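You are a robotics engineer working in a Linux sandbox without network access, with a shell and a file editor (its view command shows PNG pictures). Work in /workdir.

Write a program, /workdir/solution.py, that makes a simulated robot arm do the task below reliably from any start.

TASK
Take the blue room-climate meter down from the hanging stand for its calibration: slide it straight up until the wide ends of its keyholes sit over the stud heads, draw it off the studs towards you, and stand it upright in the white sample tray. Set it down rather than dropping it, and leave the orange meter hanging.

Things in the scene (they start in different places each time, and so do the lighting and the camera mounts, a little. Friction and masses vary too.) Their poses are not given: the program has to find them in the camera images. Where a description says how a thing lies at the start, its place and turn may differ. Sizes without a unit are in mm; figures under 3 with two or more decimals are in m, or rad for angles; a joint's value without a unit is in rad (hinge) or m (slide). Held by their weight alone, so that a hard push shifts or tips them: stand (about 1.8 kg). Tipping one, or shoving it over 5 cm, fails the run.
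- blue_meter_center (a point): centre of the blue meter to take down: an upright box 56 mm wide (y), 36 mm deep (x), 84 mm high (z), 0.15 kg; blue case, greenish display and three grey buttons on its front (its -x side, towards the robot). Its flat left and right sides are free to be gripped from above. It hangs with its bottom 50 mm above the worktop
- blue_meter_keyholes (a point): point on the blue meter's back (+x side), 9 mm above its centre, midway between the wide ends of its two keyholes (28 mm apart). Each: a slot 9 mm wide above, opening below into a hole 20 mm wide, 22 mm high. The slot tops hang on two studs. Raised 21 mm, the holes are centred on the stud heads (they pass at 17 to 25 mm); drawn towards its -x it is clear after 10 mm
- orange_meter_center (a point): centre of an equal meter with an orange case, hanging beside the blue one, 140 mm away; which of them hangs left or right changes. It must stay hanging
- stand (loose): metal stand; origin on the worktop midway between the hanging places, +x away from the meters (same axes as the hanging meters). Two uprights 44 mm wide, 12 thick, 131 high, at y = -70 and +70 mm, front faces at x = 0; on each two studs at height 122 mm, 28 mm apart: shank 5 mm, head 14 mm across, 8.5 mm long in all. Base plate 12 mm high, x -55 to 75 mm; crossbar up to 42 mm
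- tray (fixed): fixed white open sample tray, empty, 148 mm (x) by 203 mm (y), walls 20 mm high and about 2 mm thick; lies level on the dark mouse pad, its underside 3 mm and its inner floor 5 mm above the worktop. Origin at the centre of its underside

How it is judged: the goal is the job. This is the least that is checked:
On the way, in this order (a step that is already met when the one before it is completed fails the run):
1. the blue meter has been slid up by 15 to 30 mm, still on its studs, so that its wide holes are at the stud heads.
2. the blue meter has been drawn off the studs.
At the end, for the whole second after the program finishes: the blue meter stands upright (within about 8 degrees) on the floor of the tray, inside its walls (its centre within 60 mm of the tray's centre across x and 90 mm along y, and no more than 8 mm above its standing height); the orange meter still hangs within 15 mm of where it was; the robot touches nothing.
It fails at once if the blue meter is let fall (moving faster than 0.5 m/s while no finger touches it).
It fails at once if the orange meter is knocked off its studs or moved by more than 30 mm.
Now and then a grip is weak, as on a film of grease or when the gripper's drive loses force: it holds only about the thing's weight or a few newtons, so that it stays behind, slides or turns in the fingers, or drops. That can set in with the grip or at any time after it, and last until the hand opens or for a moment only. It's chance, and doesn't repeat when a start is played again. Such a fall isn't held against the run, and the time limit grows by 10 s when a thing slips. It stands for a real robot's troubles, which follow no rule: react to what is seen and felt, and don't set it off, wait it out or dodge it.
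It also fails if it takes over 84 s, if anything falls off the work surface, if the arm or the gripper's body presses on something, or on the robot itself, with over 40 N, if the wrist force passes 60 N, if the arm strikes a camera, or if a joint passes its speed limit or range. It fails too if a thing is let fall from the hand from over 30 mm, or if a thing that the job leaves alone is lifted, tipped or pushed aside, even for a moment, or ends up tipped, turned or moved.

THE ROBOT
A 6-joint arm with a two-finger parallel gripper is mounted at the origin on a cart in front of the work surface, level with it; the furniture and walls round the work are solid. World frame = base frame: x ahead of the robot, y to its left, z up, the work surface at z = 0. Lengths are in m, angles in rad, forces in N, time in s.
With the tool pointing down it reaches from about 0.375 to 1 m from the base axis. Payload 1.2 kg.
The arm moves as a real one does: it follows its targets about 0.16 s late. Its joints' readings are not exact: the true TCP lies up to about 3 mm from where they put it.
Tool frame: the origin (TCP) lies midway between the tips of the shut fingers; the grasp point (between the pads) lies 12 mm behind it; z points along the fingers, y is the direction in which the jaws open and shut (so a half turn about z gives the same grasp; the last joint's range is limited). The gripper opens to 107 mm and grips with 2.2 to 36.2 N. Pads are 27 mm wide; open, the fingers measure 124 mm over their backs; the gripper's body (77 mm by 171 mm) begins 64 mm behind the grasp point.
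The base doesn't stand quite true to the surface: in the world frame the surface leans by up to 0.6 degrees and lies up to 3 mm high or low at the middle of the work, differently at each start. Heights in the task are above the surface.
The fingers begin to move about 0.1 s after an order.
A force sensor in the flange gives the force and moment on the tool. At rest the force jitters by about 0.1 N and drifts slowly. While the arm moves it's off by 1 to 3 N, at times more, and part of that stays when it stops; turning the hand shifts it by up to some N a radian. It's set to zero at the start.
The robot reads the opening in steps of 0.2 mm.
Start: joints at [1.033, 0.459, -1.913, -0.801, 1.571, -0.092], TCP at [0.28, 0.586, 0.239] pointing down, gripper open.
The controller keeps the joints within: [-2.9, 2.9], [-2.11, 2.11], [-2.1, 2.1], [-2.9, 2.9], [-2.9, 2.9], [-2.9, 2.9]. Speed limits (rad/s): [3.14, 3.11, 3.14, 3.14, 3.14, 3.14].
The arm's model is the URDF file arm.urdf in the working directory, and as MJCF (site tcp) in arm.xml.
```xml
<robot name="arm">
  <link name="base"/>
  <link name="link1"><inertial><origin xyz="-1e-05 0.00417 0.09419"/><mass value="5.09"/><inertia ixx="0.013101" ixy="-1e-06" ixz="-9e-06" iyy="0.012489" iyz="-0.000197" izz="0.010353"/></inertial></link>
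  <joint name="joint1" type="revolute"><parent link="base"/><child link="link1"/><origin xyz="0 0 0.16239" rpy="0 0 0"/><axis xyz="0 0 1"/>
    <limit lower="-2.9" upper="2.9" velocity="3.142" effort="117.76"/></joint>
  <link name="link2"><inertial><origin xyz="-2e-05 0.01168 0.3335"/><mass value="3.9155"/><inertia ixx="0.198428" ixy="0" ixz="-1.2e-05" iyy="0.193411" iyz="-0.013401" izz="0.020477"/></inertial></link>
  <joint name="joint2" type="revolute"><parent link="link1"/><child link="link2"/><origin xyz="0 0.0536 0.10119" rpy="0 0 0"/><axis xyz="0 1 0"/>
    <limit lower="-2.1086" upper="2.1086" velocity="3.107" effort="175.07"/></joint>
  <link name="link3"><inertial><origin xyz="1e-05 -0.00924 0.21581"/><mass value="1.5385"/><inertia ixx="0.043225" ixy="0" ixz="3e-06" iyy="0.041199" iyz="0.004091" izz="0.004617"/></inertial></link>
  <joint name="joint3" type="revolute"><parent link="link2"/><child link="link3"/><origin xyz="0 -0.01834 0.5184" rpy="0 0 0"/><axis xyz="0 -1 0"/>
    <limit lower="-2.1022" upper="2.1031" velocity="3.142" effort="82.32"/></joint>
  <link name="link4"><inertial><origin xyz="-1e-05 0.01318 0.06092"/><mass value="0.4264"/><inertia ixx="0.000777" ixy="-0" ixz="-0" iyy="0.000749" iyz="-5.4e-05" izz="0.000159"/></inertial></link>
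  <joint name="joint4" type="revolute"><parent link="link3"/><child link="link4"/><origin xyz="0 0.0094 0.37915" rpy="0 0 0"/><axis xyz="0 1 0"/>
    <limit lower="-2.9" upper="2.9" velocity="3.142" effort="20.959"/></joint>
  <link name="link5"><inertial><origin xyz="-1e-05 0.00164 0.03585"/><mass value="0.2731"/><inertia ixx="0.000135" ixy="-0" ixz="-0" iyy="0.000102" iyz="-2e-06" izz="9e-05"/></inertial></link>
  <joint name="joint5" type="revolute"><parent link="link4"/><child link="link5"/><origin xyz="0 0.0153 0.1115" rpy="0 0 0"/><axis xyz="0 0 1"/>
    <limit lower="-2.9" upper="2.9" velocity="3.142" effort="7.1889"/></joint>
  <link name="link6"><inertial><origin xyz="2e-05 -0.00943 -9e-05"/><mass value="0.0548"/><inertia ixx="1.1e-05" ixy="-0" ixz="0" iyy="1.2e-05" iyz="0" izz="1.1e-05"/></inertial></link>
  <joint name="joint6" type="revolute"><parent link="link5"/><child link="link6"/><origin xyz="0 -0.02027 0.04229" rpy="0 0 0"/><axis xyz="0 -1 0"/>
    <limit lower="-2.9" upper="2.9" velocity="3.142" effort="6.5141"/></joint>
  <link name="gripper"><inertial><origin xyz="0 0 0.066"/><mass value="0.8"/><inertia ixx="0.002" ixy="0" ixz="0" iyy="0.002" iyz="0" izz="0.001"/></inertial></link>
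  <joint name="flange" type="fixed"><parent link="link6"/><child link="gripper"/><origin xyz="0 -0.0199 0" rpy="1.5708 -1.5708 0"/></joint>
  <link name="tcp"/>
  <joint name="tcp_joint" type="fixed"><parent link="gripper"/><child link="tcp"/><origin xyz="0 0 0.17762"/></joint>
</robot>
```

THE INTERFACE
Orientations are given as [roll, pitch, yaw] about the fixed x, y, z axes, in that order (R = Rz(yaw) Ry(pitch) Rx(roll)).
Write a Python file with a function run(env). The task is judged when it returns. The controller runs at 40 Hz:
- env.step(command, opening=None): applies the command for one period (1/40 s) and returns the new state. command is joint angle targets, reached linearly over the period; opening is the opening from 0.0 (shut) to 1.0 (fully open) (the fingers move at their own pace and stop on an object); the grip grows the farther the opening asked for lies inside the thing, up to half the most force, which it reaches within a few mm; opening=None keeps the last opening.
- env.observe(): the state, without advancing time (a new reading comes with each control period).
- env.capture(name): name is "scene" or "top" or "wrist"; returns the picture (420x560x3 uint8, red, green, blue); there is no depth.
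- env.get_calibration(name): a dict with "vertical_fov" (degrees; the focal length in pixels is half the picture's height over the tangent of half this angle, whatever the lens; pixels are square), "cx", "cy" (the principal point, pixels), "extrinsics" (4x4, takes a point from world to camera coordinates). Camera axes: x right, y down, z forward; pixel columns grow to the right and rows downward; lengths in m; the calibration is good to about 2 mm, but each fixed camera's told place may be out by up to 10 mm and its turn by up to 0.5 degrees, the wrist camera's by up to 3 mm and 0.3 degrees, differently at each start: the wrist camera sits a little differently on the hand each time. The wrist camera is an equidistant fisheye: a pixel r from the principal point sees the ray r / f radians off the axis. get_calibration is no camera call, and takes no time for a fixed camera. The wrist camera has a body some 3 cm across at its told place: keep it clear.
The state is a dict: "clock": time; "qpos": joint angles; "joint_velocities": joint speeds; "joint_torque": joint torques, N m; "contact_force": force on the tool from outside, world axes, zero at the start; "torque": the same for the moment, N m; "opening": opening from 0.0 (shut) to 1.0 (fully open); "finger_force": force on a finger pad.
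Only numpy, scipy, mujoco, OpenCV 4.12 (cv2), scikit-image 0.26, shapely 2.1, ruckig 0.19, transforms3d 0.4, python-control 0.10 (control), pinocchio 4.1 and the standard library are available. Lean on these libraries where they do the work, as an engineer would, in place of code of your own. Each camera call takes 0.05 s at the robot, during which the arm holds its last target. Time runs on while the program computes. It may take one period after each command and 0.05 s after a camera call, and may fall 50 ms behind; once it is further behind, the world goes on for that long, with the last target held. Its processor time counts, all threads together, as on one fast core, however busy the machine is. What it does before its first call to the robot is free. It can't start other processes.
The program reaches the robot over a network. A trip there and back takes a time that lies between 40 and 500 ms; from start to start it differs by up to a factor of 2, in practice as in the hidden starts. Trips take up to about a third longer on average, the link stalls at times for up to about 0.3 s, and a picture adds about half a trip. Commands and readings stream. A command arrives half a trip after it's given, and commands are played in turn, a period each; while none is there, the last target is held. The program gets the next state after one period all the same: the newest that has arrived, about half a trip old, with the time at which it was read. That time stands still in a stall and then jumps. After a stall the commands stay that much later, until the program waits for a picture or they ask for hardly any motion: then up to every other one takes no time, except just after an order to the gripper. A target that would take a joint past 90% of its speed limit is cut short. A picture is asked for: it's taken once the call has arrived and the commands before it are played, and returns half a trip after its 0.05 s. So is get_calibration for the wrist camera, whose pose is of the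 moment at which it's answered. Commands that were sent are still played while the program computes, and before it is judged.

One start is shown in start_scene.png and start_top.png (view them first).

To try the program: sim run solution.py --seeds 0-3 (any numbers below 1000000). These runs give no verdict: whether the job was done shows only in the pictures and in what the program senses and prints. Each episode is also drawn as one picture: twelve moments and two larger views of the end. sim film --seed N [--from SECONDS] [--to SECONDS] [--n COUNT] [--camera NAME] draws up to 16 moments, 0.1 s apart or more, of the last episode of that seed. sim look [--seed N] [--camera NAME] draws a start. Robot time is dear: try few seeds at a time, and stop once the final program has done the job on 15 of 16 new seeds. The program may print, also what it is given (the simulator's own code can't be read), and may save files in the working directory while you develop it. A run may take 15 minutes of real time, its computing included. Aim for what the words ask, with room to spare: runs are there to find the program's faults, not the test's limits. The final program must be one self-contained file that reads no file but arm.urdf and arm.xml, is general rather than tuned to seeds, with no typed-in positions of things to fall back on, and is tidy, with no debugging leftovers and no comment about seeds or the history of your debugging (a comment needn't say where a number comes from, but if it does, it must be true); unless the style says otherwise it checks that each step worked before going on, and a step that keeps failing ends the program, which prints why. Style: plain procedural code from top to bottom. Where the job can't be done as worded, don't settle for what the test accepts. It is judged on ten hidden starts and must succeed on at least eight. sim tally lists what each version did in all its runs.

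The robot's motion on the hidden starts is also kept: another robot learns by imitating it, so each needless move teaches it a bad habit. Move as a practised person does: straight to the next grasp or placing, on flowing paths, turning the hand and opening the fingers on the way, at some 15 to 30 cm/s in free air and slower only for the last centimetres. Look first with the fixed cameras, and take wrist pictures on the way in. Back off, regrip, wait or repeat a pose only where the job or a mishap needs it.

View /workdir/start_scene.png

View /workdir/start_top.png

```bash
cd /workdir; ls -la; cat arm.xml; sim --help; nproc
```

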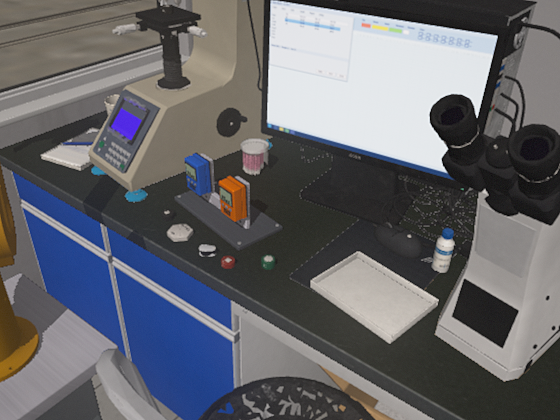

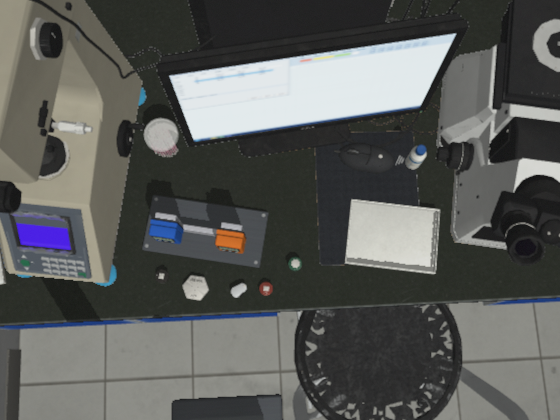

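```text
total 660
drwxr-xr-x  3 agent agent   4096 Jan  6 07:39 .
drwxr-xr-x 23 root  root    4096 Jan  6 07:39 ..
-rw-r--r--  1 agent agent   3038 Jan  1  1970 arm.urdf
-rw-r--r--  1 agent agent   2074 Jan  1  1970 arm.xml
drwxr-xr-x  2 agent agent   4096 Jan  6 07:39 pics
-rw-r--r--  1 agent agent 367462 Jan  1  1970 start_scene.png
-rw-r--r--  1 agent agent 283294 Jan  1  1970 start_top.png
<mujoco model="arm">
  <compiler angle="radian" eulerseq="XYZ"/>
  <worldbody>
    <body name="link1" pos="0 0 0.16239" euler="0 0 0">
      <joint name="joint1" axis="0 0 1" range="-2.9 2.9" armature="2.62"/>
      <inertial pos="-1e-05 0.00417 0.09419" mass="5.09" fullinertia="0.013101 0.012489 0.010353 -1e-06 -9e-06 -0.000197"/>
      <body name="link2" pos="0 0.0536 0.10119" euler="0 0 0">
        <joint name="joint2" axis="0 1 0" range="-2.1086 2.1086" armature="6.61"/>
        <inertial pos="-2e-05 0.01168 0.3335" mass="3.9155" fullinertia="0.198428 0.193411 0.020477 0 -1.2e-05 -0.013401"/>
        <body name="link3" pos="0 -0.01834 0.5184" euler="0 0 0">
          <joint name="joint3" axis="0 -1 0" range="-2.1022 2.1031" armature="0.94"/>
          <inertial pos="1e-05 -0.00924 0.21581" mass="1.5385" fullinertia="0.043225 0.041199 0.004617 0 3e-06 0.004091"/>
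          <body name="link4" pos="0 0.0094 0.37915" euler="0 0 0">
            <joint name="joint4" axis="0 1 0" range="-2.9 2.9" armature="0.122"/>
            <inertial pos="-1e-05 0.01318 0.06092" mass="0.4264" fullinertia="0.000777 0.000749 0.000159 -0 -0 -5.4e-05"/>
            <body name="link5" pos="0 0.0153 0.1115" euler="0 0 0">
              <joint name="joint5" axis="0 0 1" range="-2.9 2.9" armature="0.0224"/>
              <inertial pos="-1e-05 0.00164 0.03585" mass="0.2731" fullinertia="0.000135 0.000102 9e-05 -0 -0 -2e-06"/>
              <body name="link6" pos="0 -0.02027 0.04229" euler="0 0 0">
                <joint name="joint6" axis="0 -1 0" range="-2.9 2.9" armature="0.013"/>
                <inertial pos="2e-05 -0.00943 -9e-05" mass="0.0548" fullinertia="1.1e-05 1.2e-05 1.1e-05 -0 0 0"/>
                <body name="gripper" pos="0 -0.0199 0" euler="1.5708 -1.5708 0">
                  <inertial pos="0 0 0.066" mass="0.8" diaginertia="0.002 0.002 0.001"/>
                  <site name="tcp" pos="0 0 0.17762"/>
                </body>
              </body>
            </body>
          </body>
        </body>
      </body>
    </body>
  </worldbody>
</mujoco>usage: sim [-h] {run,look,film,tally} ...

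positional arguments:
  {run,look,film,tally}

options:
  -h, --help            show this help message and exit
4
```

```bash
cd /workdir; for c in run look film tally; do sim $c --help; done; ls pics; sim look --seed 1; sim look --seed 1 --camera wrist; ls pics
```

```text
usage: sim run [-h] [--seeds SEEDS] [--film] program

positional arguments:
  program

options:
  -h, --help     show this help message and exit
  --seeds SEEDS
  --film
usage: sim look [-h] [--seed SEED] [--camera CAMERA]

options:
  -h, --help       show this help message and exit
  --seed SEED
  --camera CAMERA
usage: sim film [-h] [--seed SEED] [--from START] [--to STOP] [--n N]
                [--camera CAMERA]

options:
  -h, --help       show this help message and exit
  --seed SEED
  --from START
  --to STOP
  --n N
  --camera CAMERA
usage: sim tally [-h] [program]

positional arguments:
  program

options:
  -h, --help  show this help message and exit
picture: /workdir/pics/look_1.png
picture: /workdir/pics/look_2.png
look_1.png
look_2.png
```

View /workdir/pics/look_1.png

View /workdir/pics/look_2.png

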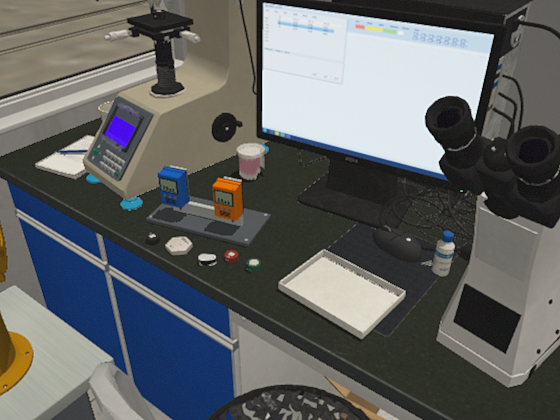

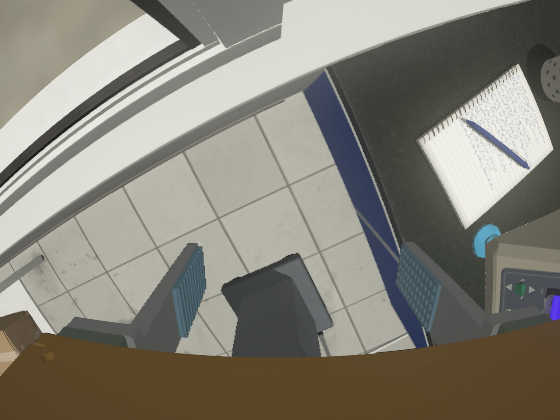

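```bash
cd /workdir; mkdir -p data; cat > probe.py <<'E'
import numpy as np, pickle, glob, time
def run(env):
    d={}
    s=env.observe(); print(s)
    for n in ("scene","top","wrist"):
        d[n]=env.capture(n); t=env.observe()['clock']; d[n+'_cal']=env.get_calibration(n); print(n,t,env.observe()['clock'],d[n+'_cal'])
    d['s']=env.observe()
    pickle.dump(d,open('data/p_%d.pkl'%int(d['top'].astype(int).sum()),'wb'))
E
sim run probe.py --seeds 0-7 | head -90; ls data
```

```text
seed 0: ran (3.25 s)
  peaks (forces smoothed over 0.04 s; joint_speed as a share of its limit): {'wrist_N': 0.02, 'joint_speed': 0.0}
  printed:
    {'clock': 0.0, 'qpos': array([ 1.03258136,  0.45850868, -1.91289576, -0.80003107,  1.57080451,
           -0.09244962]), 'joint_velocities': array([ 0.00040325, -0.00026131, -0.00021206,  0.00014053, -0.00076644,
           -0.00013593]), 'joint_torque': array([-4.13822717e-02, -2.33128055e+01,  8.93695700e+00, -1.96212834e+00,
           -5.87376570e-03,  3.25862256e-03]), 'contact_force': array([0., 0., 0.]), 'torque': array([-7.67987338e-05, -1.08058272e-03,  6.53655725e-04]), 'finger_force': 0.0, 'opening': 0.9996253278381417}
    scene 0.3583 0.3583 {'vertical_fov': 42.625883041066274, 'cx': 273.05114764061, 'cy': 210.0742664499248, 'extrinsics': array([[ 0.60343755, -0.79661554, -0.03559225, -0.49207476],
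           [-0.45537694, -0.30762075, -0.83546473,  0.26774803],
           [ 0.65459527,  0.52035868, -0.54839025,  0.94906474],
           [ 0.        ,  0.        ,  0.        ,  1.        ]])}
    top 0.9167 0.9167 {'vertical_fov': 37.23254066523476, 'cx': 280.93622706171806, 'cy': 219.1381704626568, 'extrinsics': array([[-0.00731566, -0.99996156, -0.00483344, -0.16289202],
           [-0.97893024,  0.00814801, -0.20403236,  0.59320084],
           [ 0.2040639 ,  0.00323897, -0.97895221,  1.28474409],
           [ 0.        ,  0.        ,  0.        ,  1.        ]])}
    wrist 1.425 1.7583 {'vertical_fov': 65.70646984690485, 'cx': 277.2693266691093, 'cy': 207.6082729714346, 'extrinsics': array([[ 9.02275599e-01, -4.31159525e-01,  4.55018522e-04,
             1.49157235e-02],
           [-4.14171111e-01, -8.66430128e-01,  2.78856819e-01,
             5.87675804e-01],
           [-1.19837532e-01, -2.51794159e-01, -9.60332582e-01,
             5.83744054e-01],
           [ 0.00000000e+00,  0.00000000e+00,  0.00000000e+00,
             1.00000000e+00]])}
seed 1: ran (3.83 s)
  peaks (forces smoothed over 0.04 s; joint_speed as a share of its limit): {'wrist_N': 0.02, 'joint_speed': 0.0}
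  printed:
    {'clock': 0.0, 'qpos': array([ 1.032607  ,  0.45852971, -1.91328097, -0.80005326,  1.57081175,
           -0.09238875]), 'joint_velocities': array([-8.16551780e-05, -4.27584753e-05, -7.36127092e-04, -1.06962419e-04,
            8.42133093e-04,  5.10905689e-04]), 'joint_torque': array([-1.54399419e-01, -2.31467526e+01,  8.26366989e+00, -1.96817281e+00,
            2.47806359e-04,  7.46461813e-03]), 'contact_force': array([0., 0., 0.]), 'torque': array([0.01252457, 0.00834923, 0.0047194 ]), 'finger_force': 0.0, 'opening': 0.9996253278381417}
    scene 0.4583 0.4583 {'vertical_fov': 42.625883041066274, 'cx': 273.05114764061, 'cy': 210.0742664499248, 'extrinsics': array([[ 0.61375991, -0.78943777, -0.00931502, -0.49892243],
           [-0.44009441, -0.33231467, -0.83419654,  0.27347471],
           [ 0.65545074,  0.51609589, -0.55138857,  0.92325699],
           [ 0.        ,  0.        ,  0.        ,  1.        ]])}
    top 1.1833 1.1833 {'vertical_fov': 37.23254066523476, 'cx': 280.93622706171806, 'cy': 219.1381704626568, 'extrinsics': array([[-0.01885283, -0.9998213 ,  0.00139161, -0.16842302],
           [-0.9848449 ,  0.01833038, -0.17246602,  0.55771482],
           [ 0.17240969, -0.00462199, -0.98501449,  1.29241951],
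           [ 0.        ,  0.        ,  0.        ,  1.        ]])}
    wrist 1.9167 2.3333 {'vertical_fov': 65.70646984690485, 'cx': 277.2693266691093, 'cy': 207.6082729714346, 'extrinsics': array([[ 9.02277106e-01, -4.31156408e-01,  4.18465421e-04,
             1.49397792e-02],
           [-4.14113066e-01, -8.66339655e-01,  2.79223872e-01,
             5.87384006e-01],
           [-1.20026628e-01, -2.52110599e-01, -9.60225939e-01,
             5.83750181e-01],
           [ 0.00000000e+00,  0.00000000e+00,  0.00000000e+00,
             1.00000000e+00]])}
seed 2: ran (3.12 s)
  peaks (forces smoothed over 0.04 s; joint_speed as a share of its limit): {'wrist_N': 0.03, 'joint_speed': 0.0}
  printed:
    {'clock': 0.0, 'qpos': array([ 1.03263434,  0.45913903, -1.91326344, -0.80003417,  1.57078529,
           -0.09237045]), 'joint_velocities': array([-8.34222907e-05, -3.08215287e-04,  2.95056623e-04, -4.53802411e-06,
            5.61124394e-04, -2.60955680e-04]), 'joint_torque': array([-1.08301983e-02, -2.10357219e+01,  8.17224318e+00, -1.95956954e+00,
           -3.94965209e-03, -5.73486428e-03]), 'contact_force': array([0., 0., 0.]), 'torque': array([-0.00019227,  0.00181955,  0.00137211]), 'finger_force': 0.0, 'opening': 0.9996253278381417}
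    scene 0.35 0.35 {'vertical_fov': 42.625883041066274, 'cx': 273.05114764061, 'cy': 210.0742664499248, 'extrinsics': array([[ 0.61594564, -0.78777538, -0.00457307, -0.49893979],
           [-0.43410704, -0.334564  , -0.83643171,  0.24772491],
           [ 0.65739033,  0.51718167, -0.54805208,  0.95013029],
           [ 0.        ,  0.        ,  0.        ,  1.        ]])}
    top 0.8667 0.8667 {'vertical_fov': 37.23254066523476, 'cx': 280.93622706171806, 'cy': 219.1381704626568, 'extrinsics': array([[-0.02503039, -0.99956236, -0.01576636, -0.16290171],
           [-0.97886891,  0.0277079 , -0.2026029 ,  0.58184404],
           [ 0.20295109,  0.01036197, -0.97913405,  1.3117709 ],
           [ 0.        ,  0.        ,  0.        ,  1.        ]])}
    wrist 1.375 1.6667 {'vertical_fov': 65.70646984690485, 'cx': 277.2693266691093, 'cy': 207.6082729714346, 'extrinsics': array([[ 9.02275671e-01, -4.31159462e-01,  3.63136399e-04,
             1.49511090e-02],
           [-4.14027511e-01, -8.66188432e-01,  2.79819265e-01,
             5.87231509e-01],
           [-1.20332179e-01, -2.52624464e-01, -9.60052627e-01,
             5.83703007e-01],
           [ 0.00000000e+00,  0.00000000e+00,  0.00000000e+00,
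             1.00000000e+00]])}
seed 3: ran (3.75 s)
  peaks (forces smoothed over 0.04 s; joint_speed as a share of its limit): {'wrist_N': 0.01, 'joint_speed': 0.0}
  printed:
    {'clock': 0.0, 'qpos': array([ 1.03260695,  0.45852609, -1.91328694, -0.80003679,  1.57083483,
           -0.09240089]), 'joint_velocities': array([-0.00029247,  0.00015831,  0.00013153,  0.00089392, -0.00029642,
           -0.00034367]), 'joint_torque': array([ 1.73806037e-01, -2.33920022e+01,  8.17020308e+00, -1.95087382e+00,
            7.88992155e-03, -9.97006375e-04]), 'contact_force': array([0., 0., 0.]), 'torque': array([-0.0098599 ,  0.00154433,  0.00751645]), 'finger_force': 0.0, 'opening': 0.9996253278381417}
    scene 0.4583 0.4583 {'vertical_fov': 42.625883041066274, 'cx': 273.05114764061, 'cy': 210.0742664499248, 'extrinsics': array([[ 0.64040868, -0.76750966,  0.0283841 , -0.49266249],
           [-0.40003201, -0.36487818, -0.84073677,  0.24049444],
           [ 0.65563032,  0.52706057, -0.54069958,  0.94041856],
           [ 0.        ,  0.        ,  0.        ,  1.        ]])}
    top 1.1167 1.1167 {'vertical_fov': 37.23254066523476, 'cx': 280.93622706171806, 'cy': 219.1381704626568, 'extrinsics': array([[-0.01208787, -0.99990951, -0.00590343, -0.17513434],
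           [-0.98031366,  0.01301416, -0.19701714,  0.57298427],
           [ 0.19707614,  0.0034057 , -0.98038227,  1.3036341 ],
           [ 0.        ,  0.        ,  0.        ,  1.        ]])}
    wrist 1.85 2.25 {'vertical_fov': 65.70646984690485, 'cx': 277.2693266691093, 'cy': 207.6082729714346, 'extrinsics': array([[ 9.02273288e-01, -4.31164390e-01,  4.27250963e-04,
             1.49363734e-02],
           [-4.14123315e-01, -8.66335710e-01,  2.79220912e-01,
             5.87386373e-01],
           [-1.20019971e-01, -2.52110505e-01, -9.60226796e-01,
             5.83750356e-01],
p_66081504.pkl
p_66154072.pkl
p_71218678.pkl
p_73227023.pkl
```

```bash
cd /workdir; sim run probe.py --seeds 4-11 >/dev/null; ls data | wc -l; cat > v.py <<'E'
import pickle,glob,numpy as np,cv2,os,mujoco
np.set_printoptions(precision=4,suppress=True)
fs=sorted(glob.glob('data/p_*'),key=os.path.getmtime)
D=[pickle.load(open(f,'rb')) for f in fs]
for n in('top','scene'):
    im=[d[n] for d in D[:12]]
    im=[cv2.resize(i[100:340,80:520] if n=='top' else i[120:360,100:460],None,fx=1.4,fy=1.4,interpolation=cv2.INTER_CUBIC) for i in im]
    cv2.imwrite('m_%s.png'%n,np.vstack([np.hstack(im[i:i+3]) for i in range(0,12,3)])[...,::-1])
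m=mujoco.MjModel.from_xml_path('arm.xml');dd=mujoco.MjData(m)
for d in D[:3]:
    dd.qpos[:]=d['s']['qpos'];mujoco.mj_kinematics(m,dd)
    T=np.eye(4);T[:3,:3]=dd.site_xmat[0].reshape(3,3);T[:3,3]=dd.site_xpos[0]
    print(T);print(np.linalg.inv(d['wrist_cal']['extrinsics']@T))
    for n in('top','scene'):print(n,np.linalg.inv(d[n+'_cal']['extrinsics'])[:3,3])
E
python3 v.py
```

View /workdir/m_top.png

View /workdir/m_scene.png

```text
12
[[ 0.4312  0.9023 -0.0005  0.2801]
 [ 0.9023 -0.4312 -0.0008  0.5862]
 [-0.0009 -0.0001 -1.      0.2382]
 [ 0.      0.      0.      1.    ]]
[[ 0.0001 -0.9605 -0.2783  0.0772]
 [ 1.     -0.0001  0.0005 -0.0151]
 [-0.0005 -0.2783  0.9605 -0.1583]
 [ 0.      0.      0.      1.    ]]
top [ 0.3233 -0.1726  1.3695]
scene [-0.1786 -0.7795  0.7326]
[[ 0.4312  0.9022 -0.0008  0.2801]
 [ 0.9022 -0.4312 -0.0013  0.5862]
 [-0.0015 -0.0002 -1.      0.2379]
 [ 0.      0.      0.      1.    ]]
[[ 0.0001 -0.9605 -0.2783  0.0772]
 [ 1.     -0.0001  0.0005 -0.0151]
 [-0.0005 -0.2783  0.9605 -0.1583]
 [ 0.      0.      0.      1.    ]]
top [ 0.2992 -0.1925  1.3997]
scene [-0.2097 -0.8016  0.7256]
[[ 0.4312  0.9023 -0.0003  0.2802]
 [ 0.9023 -0.4312 -0.0005  0.5864]
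 [-0.0005 -0.     -1.      0.2384]
 [ 0.      0.      0.      1.    ]]
[[ 0.     -0.9605 -0.2783  0.0772]
 [ 1.     -0.0001  0.0005 -0.0151]
 [-0.0005 -0.2783  0.9605 -0.1583]
 [ 0.      0.      0.      1.    ]]
top [ 0.3173 -0.1719  1.3779]
scene [-0.2024 -0.8035  0.7266]
```

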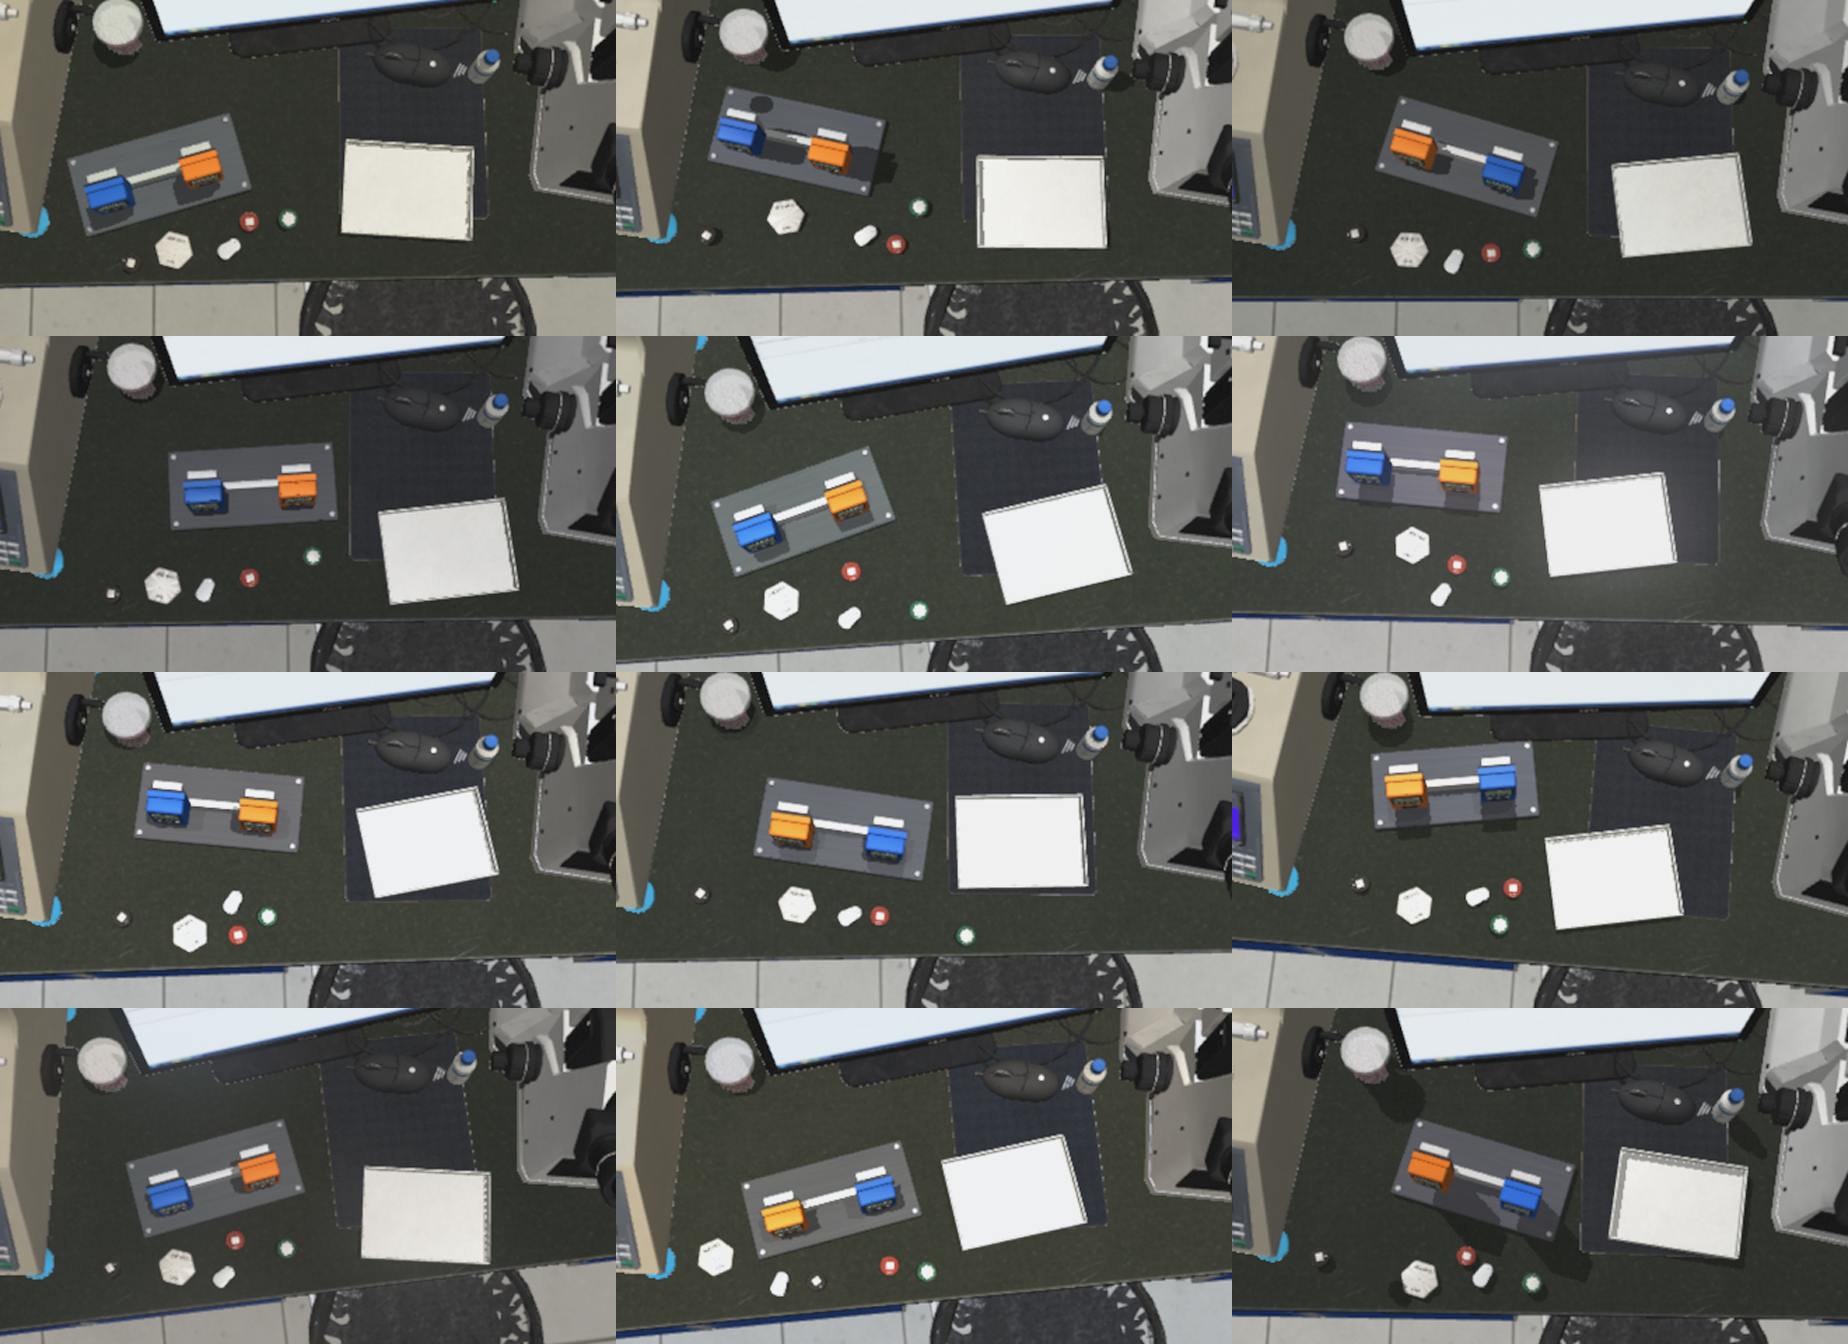

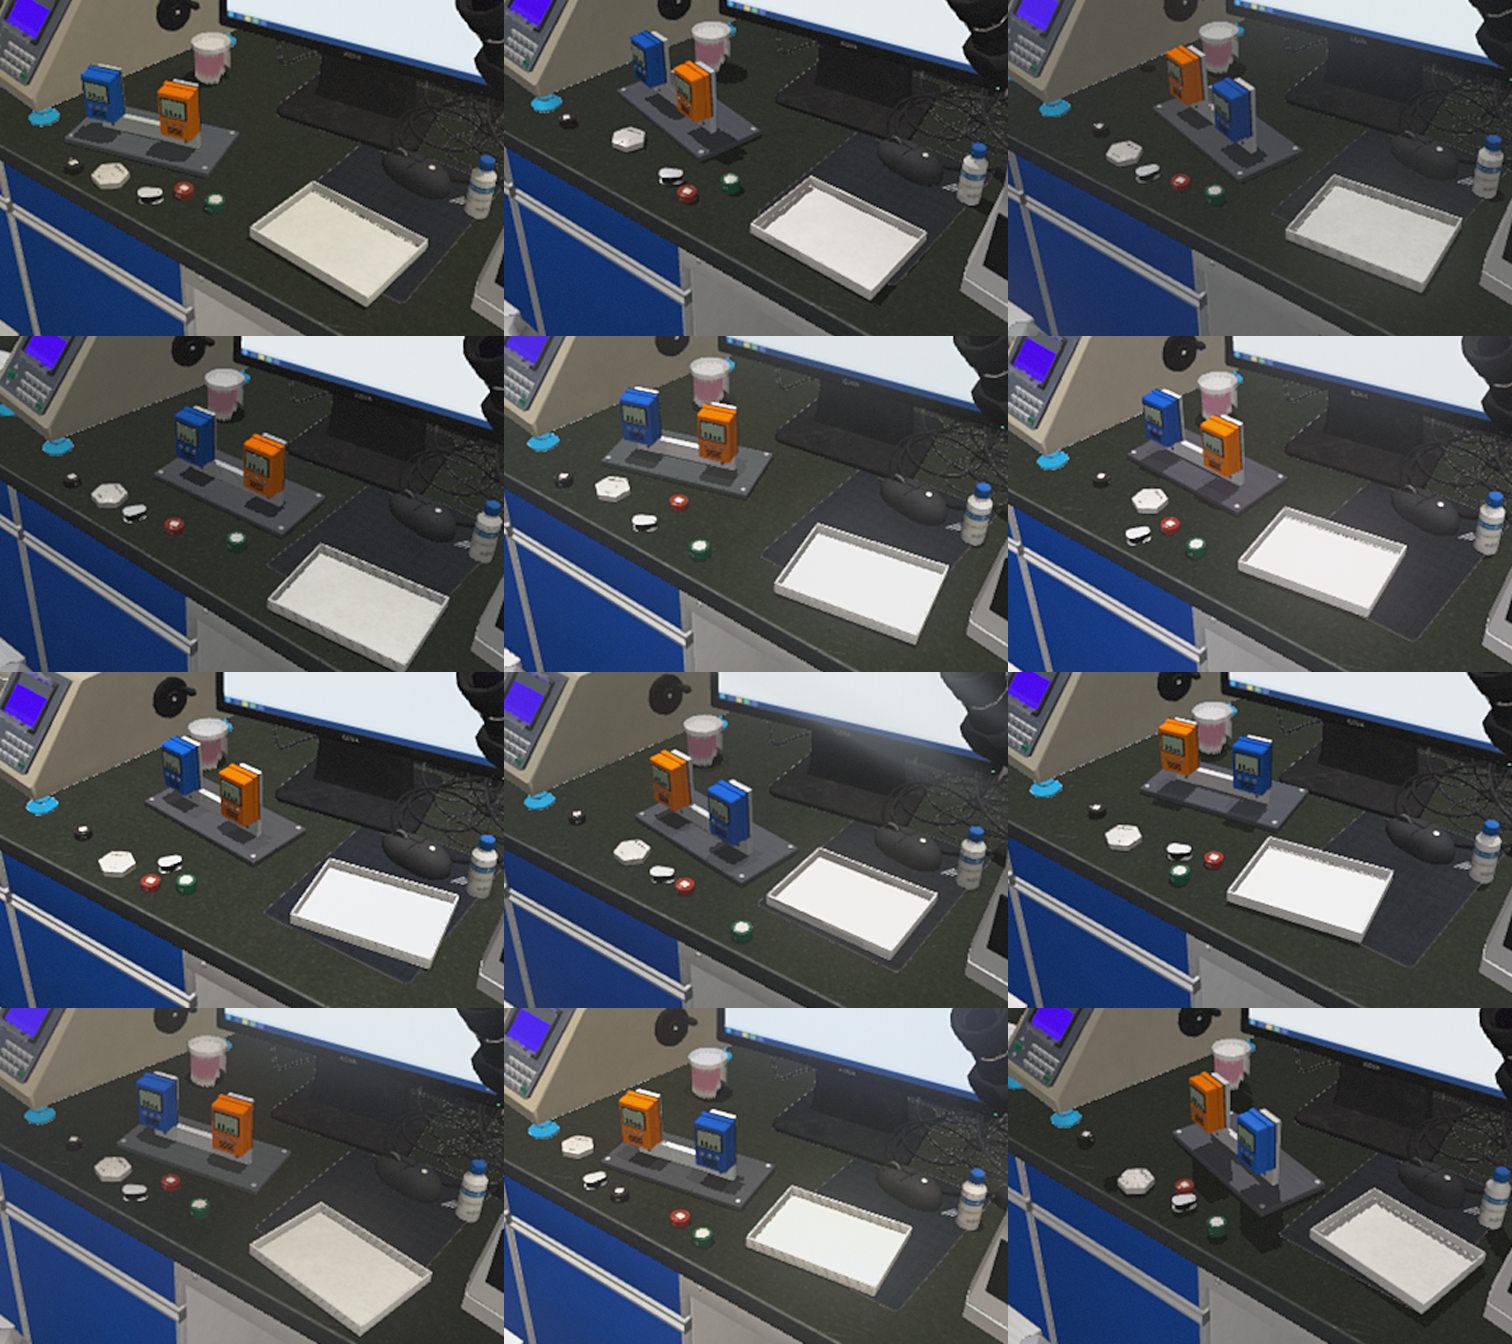

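```bash
cd /workdir; cat > v2.py <<'E'
exec(open('v.py').read().split("for n in('top'")[0])
d=D[0]
for n in('top','scene'): cv2.imwrite('b_%s.png'%n,cv2.resize(d[n],None,fx=3,fy=3,interpolation=cv2.INTER_CUBIC)[...,::-1])
E
python3 v2.py
```

View /workdir/b_top.png

View /workdir/b_scene.png

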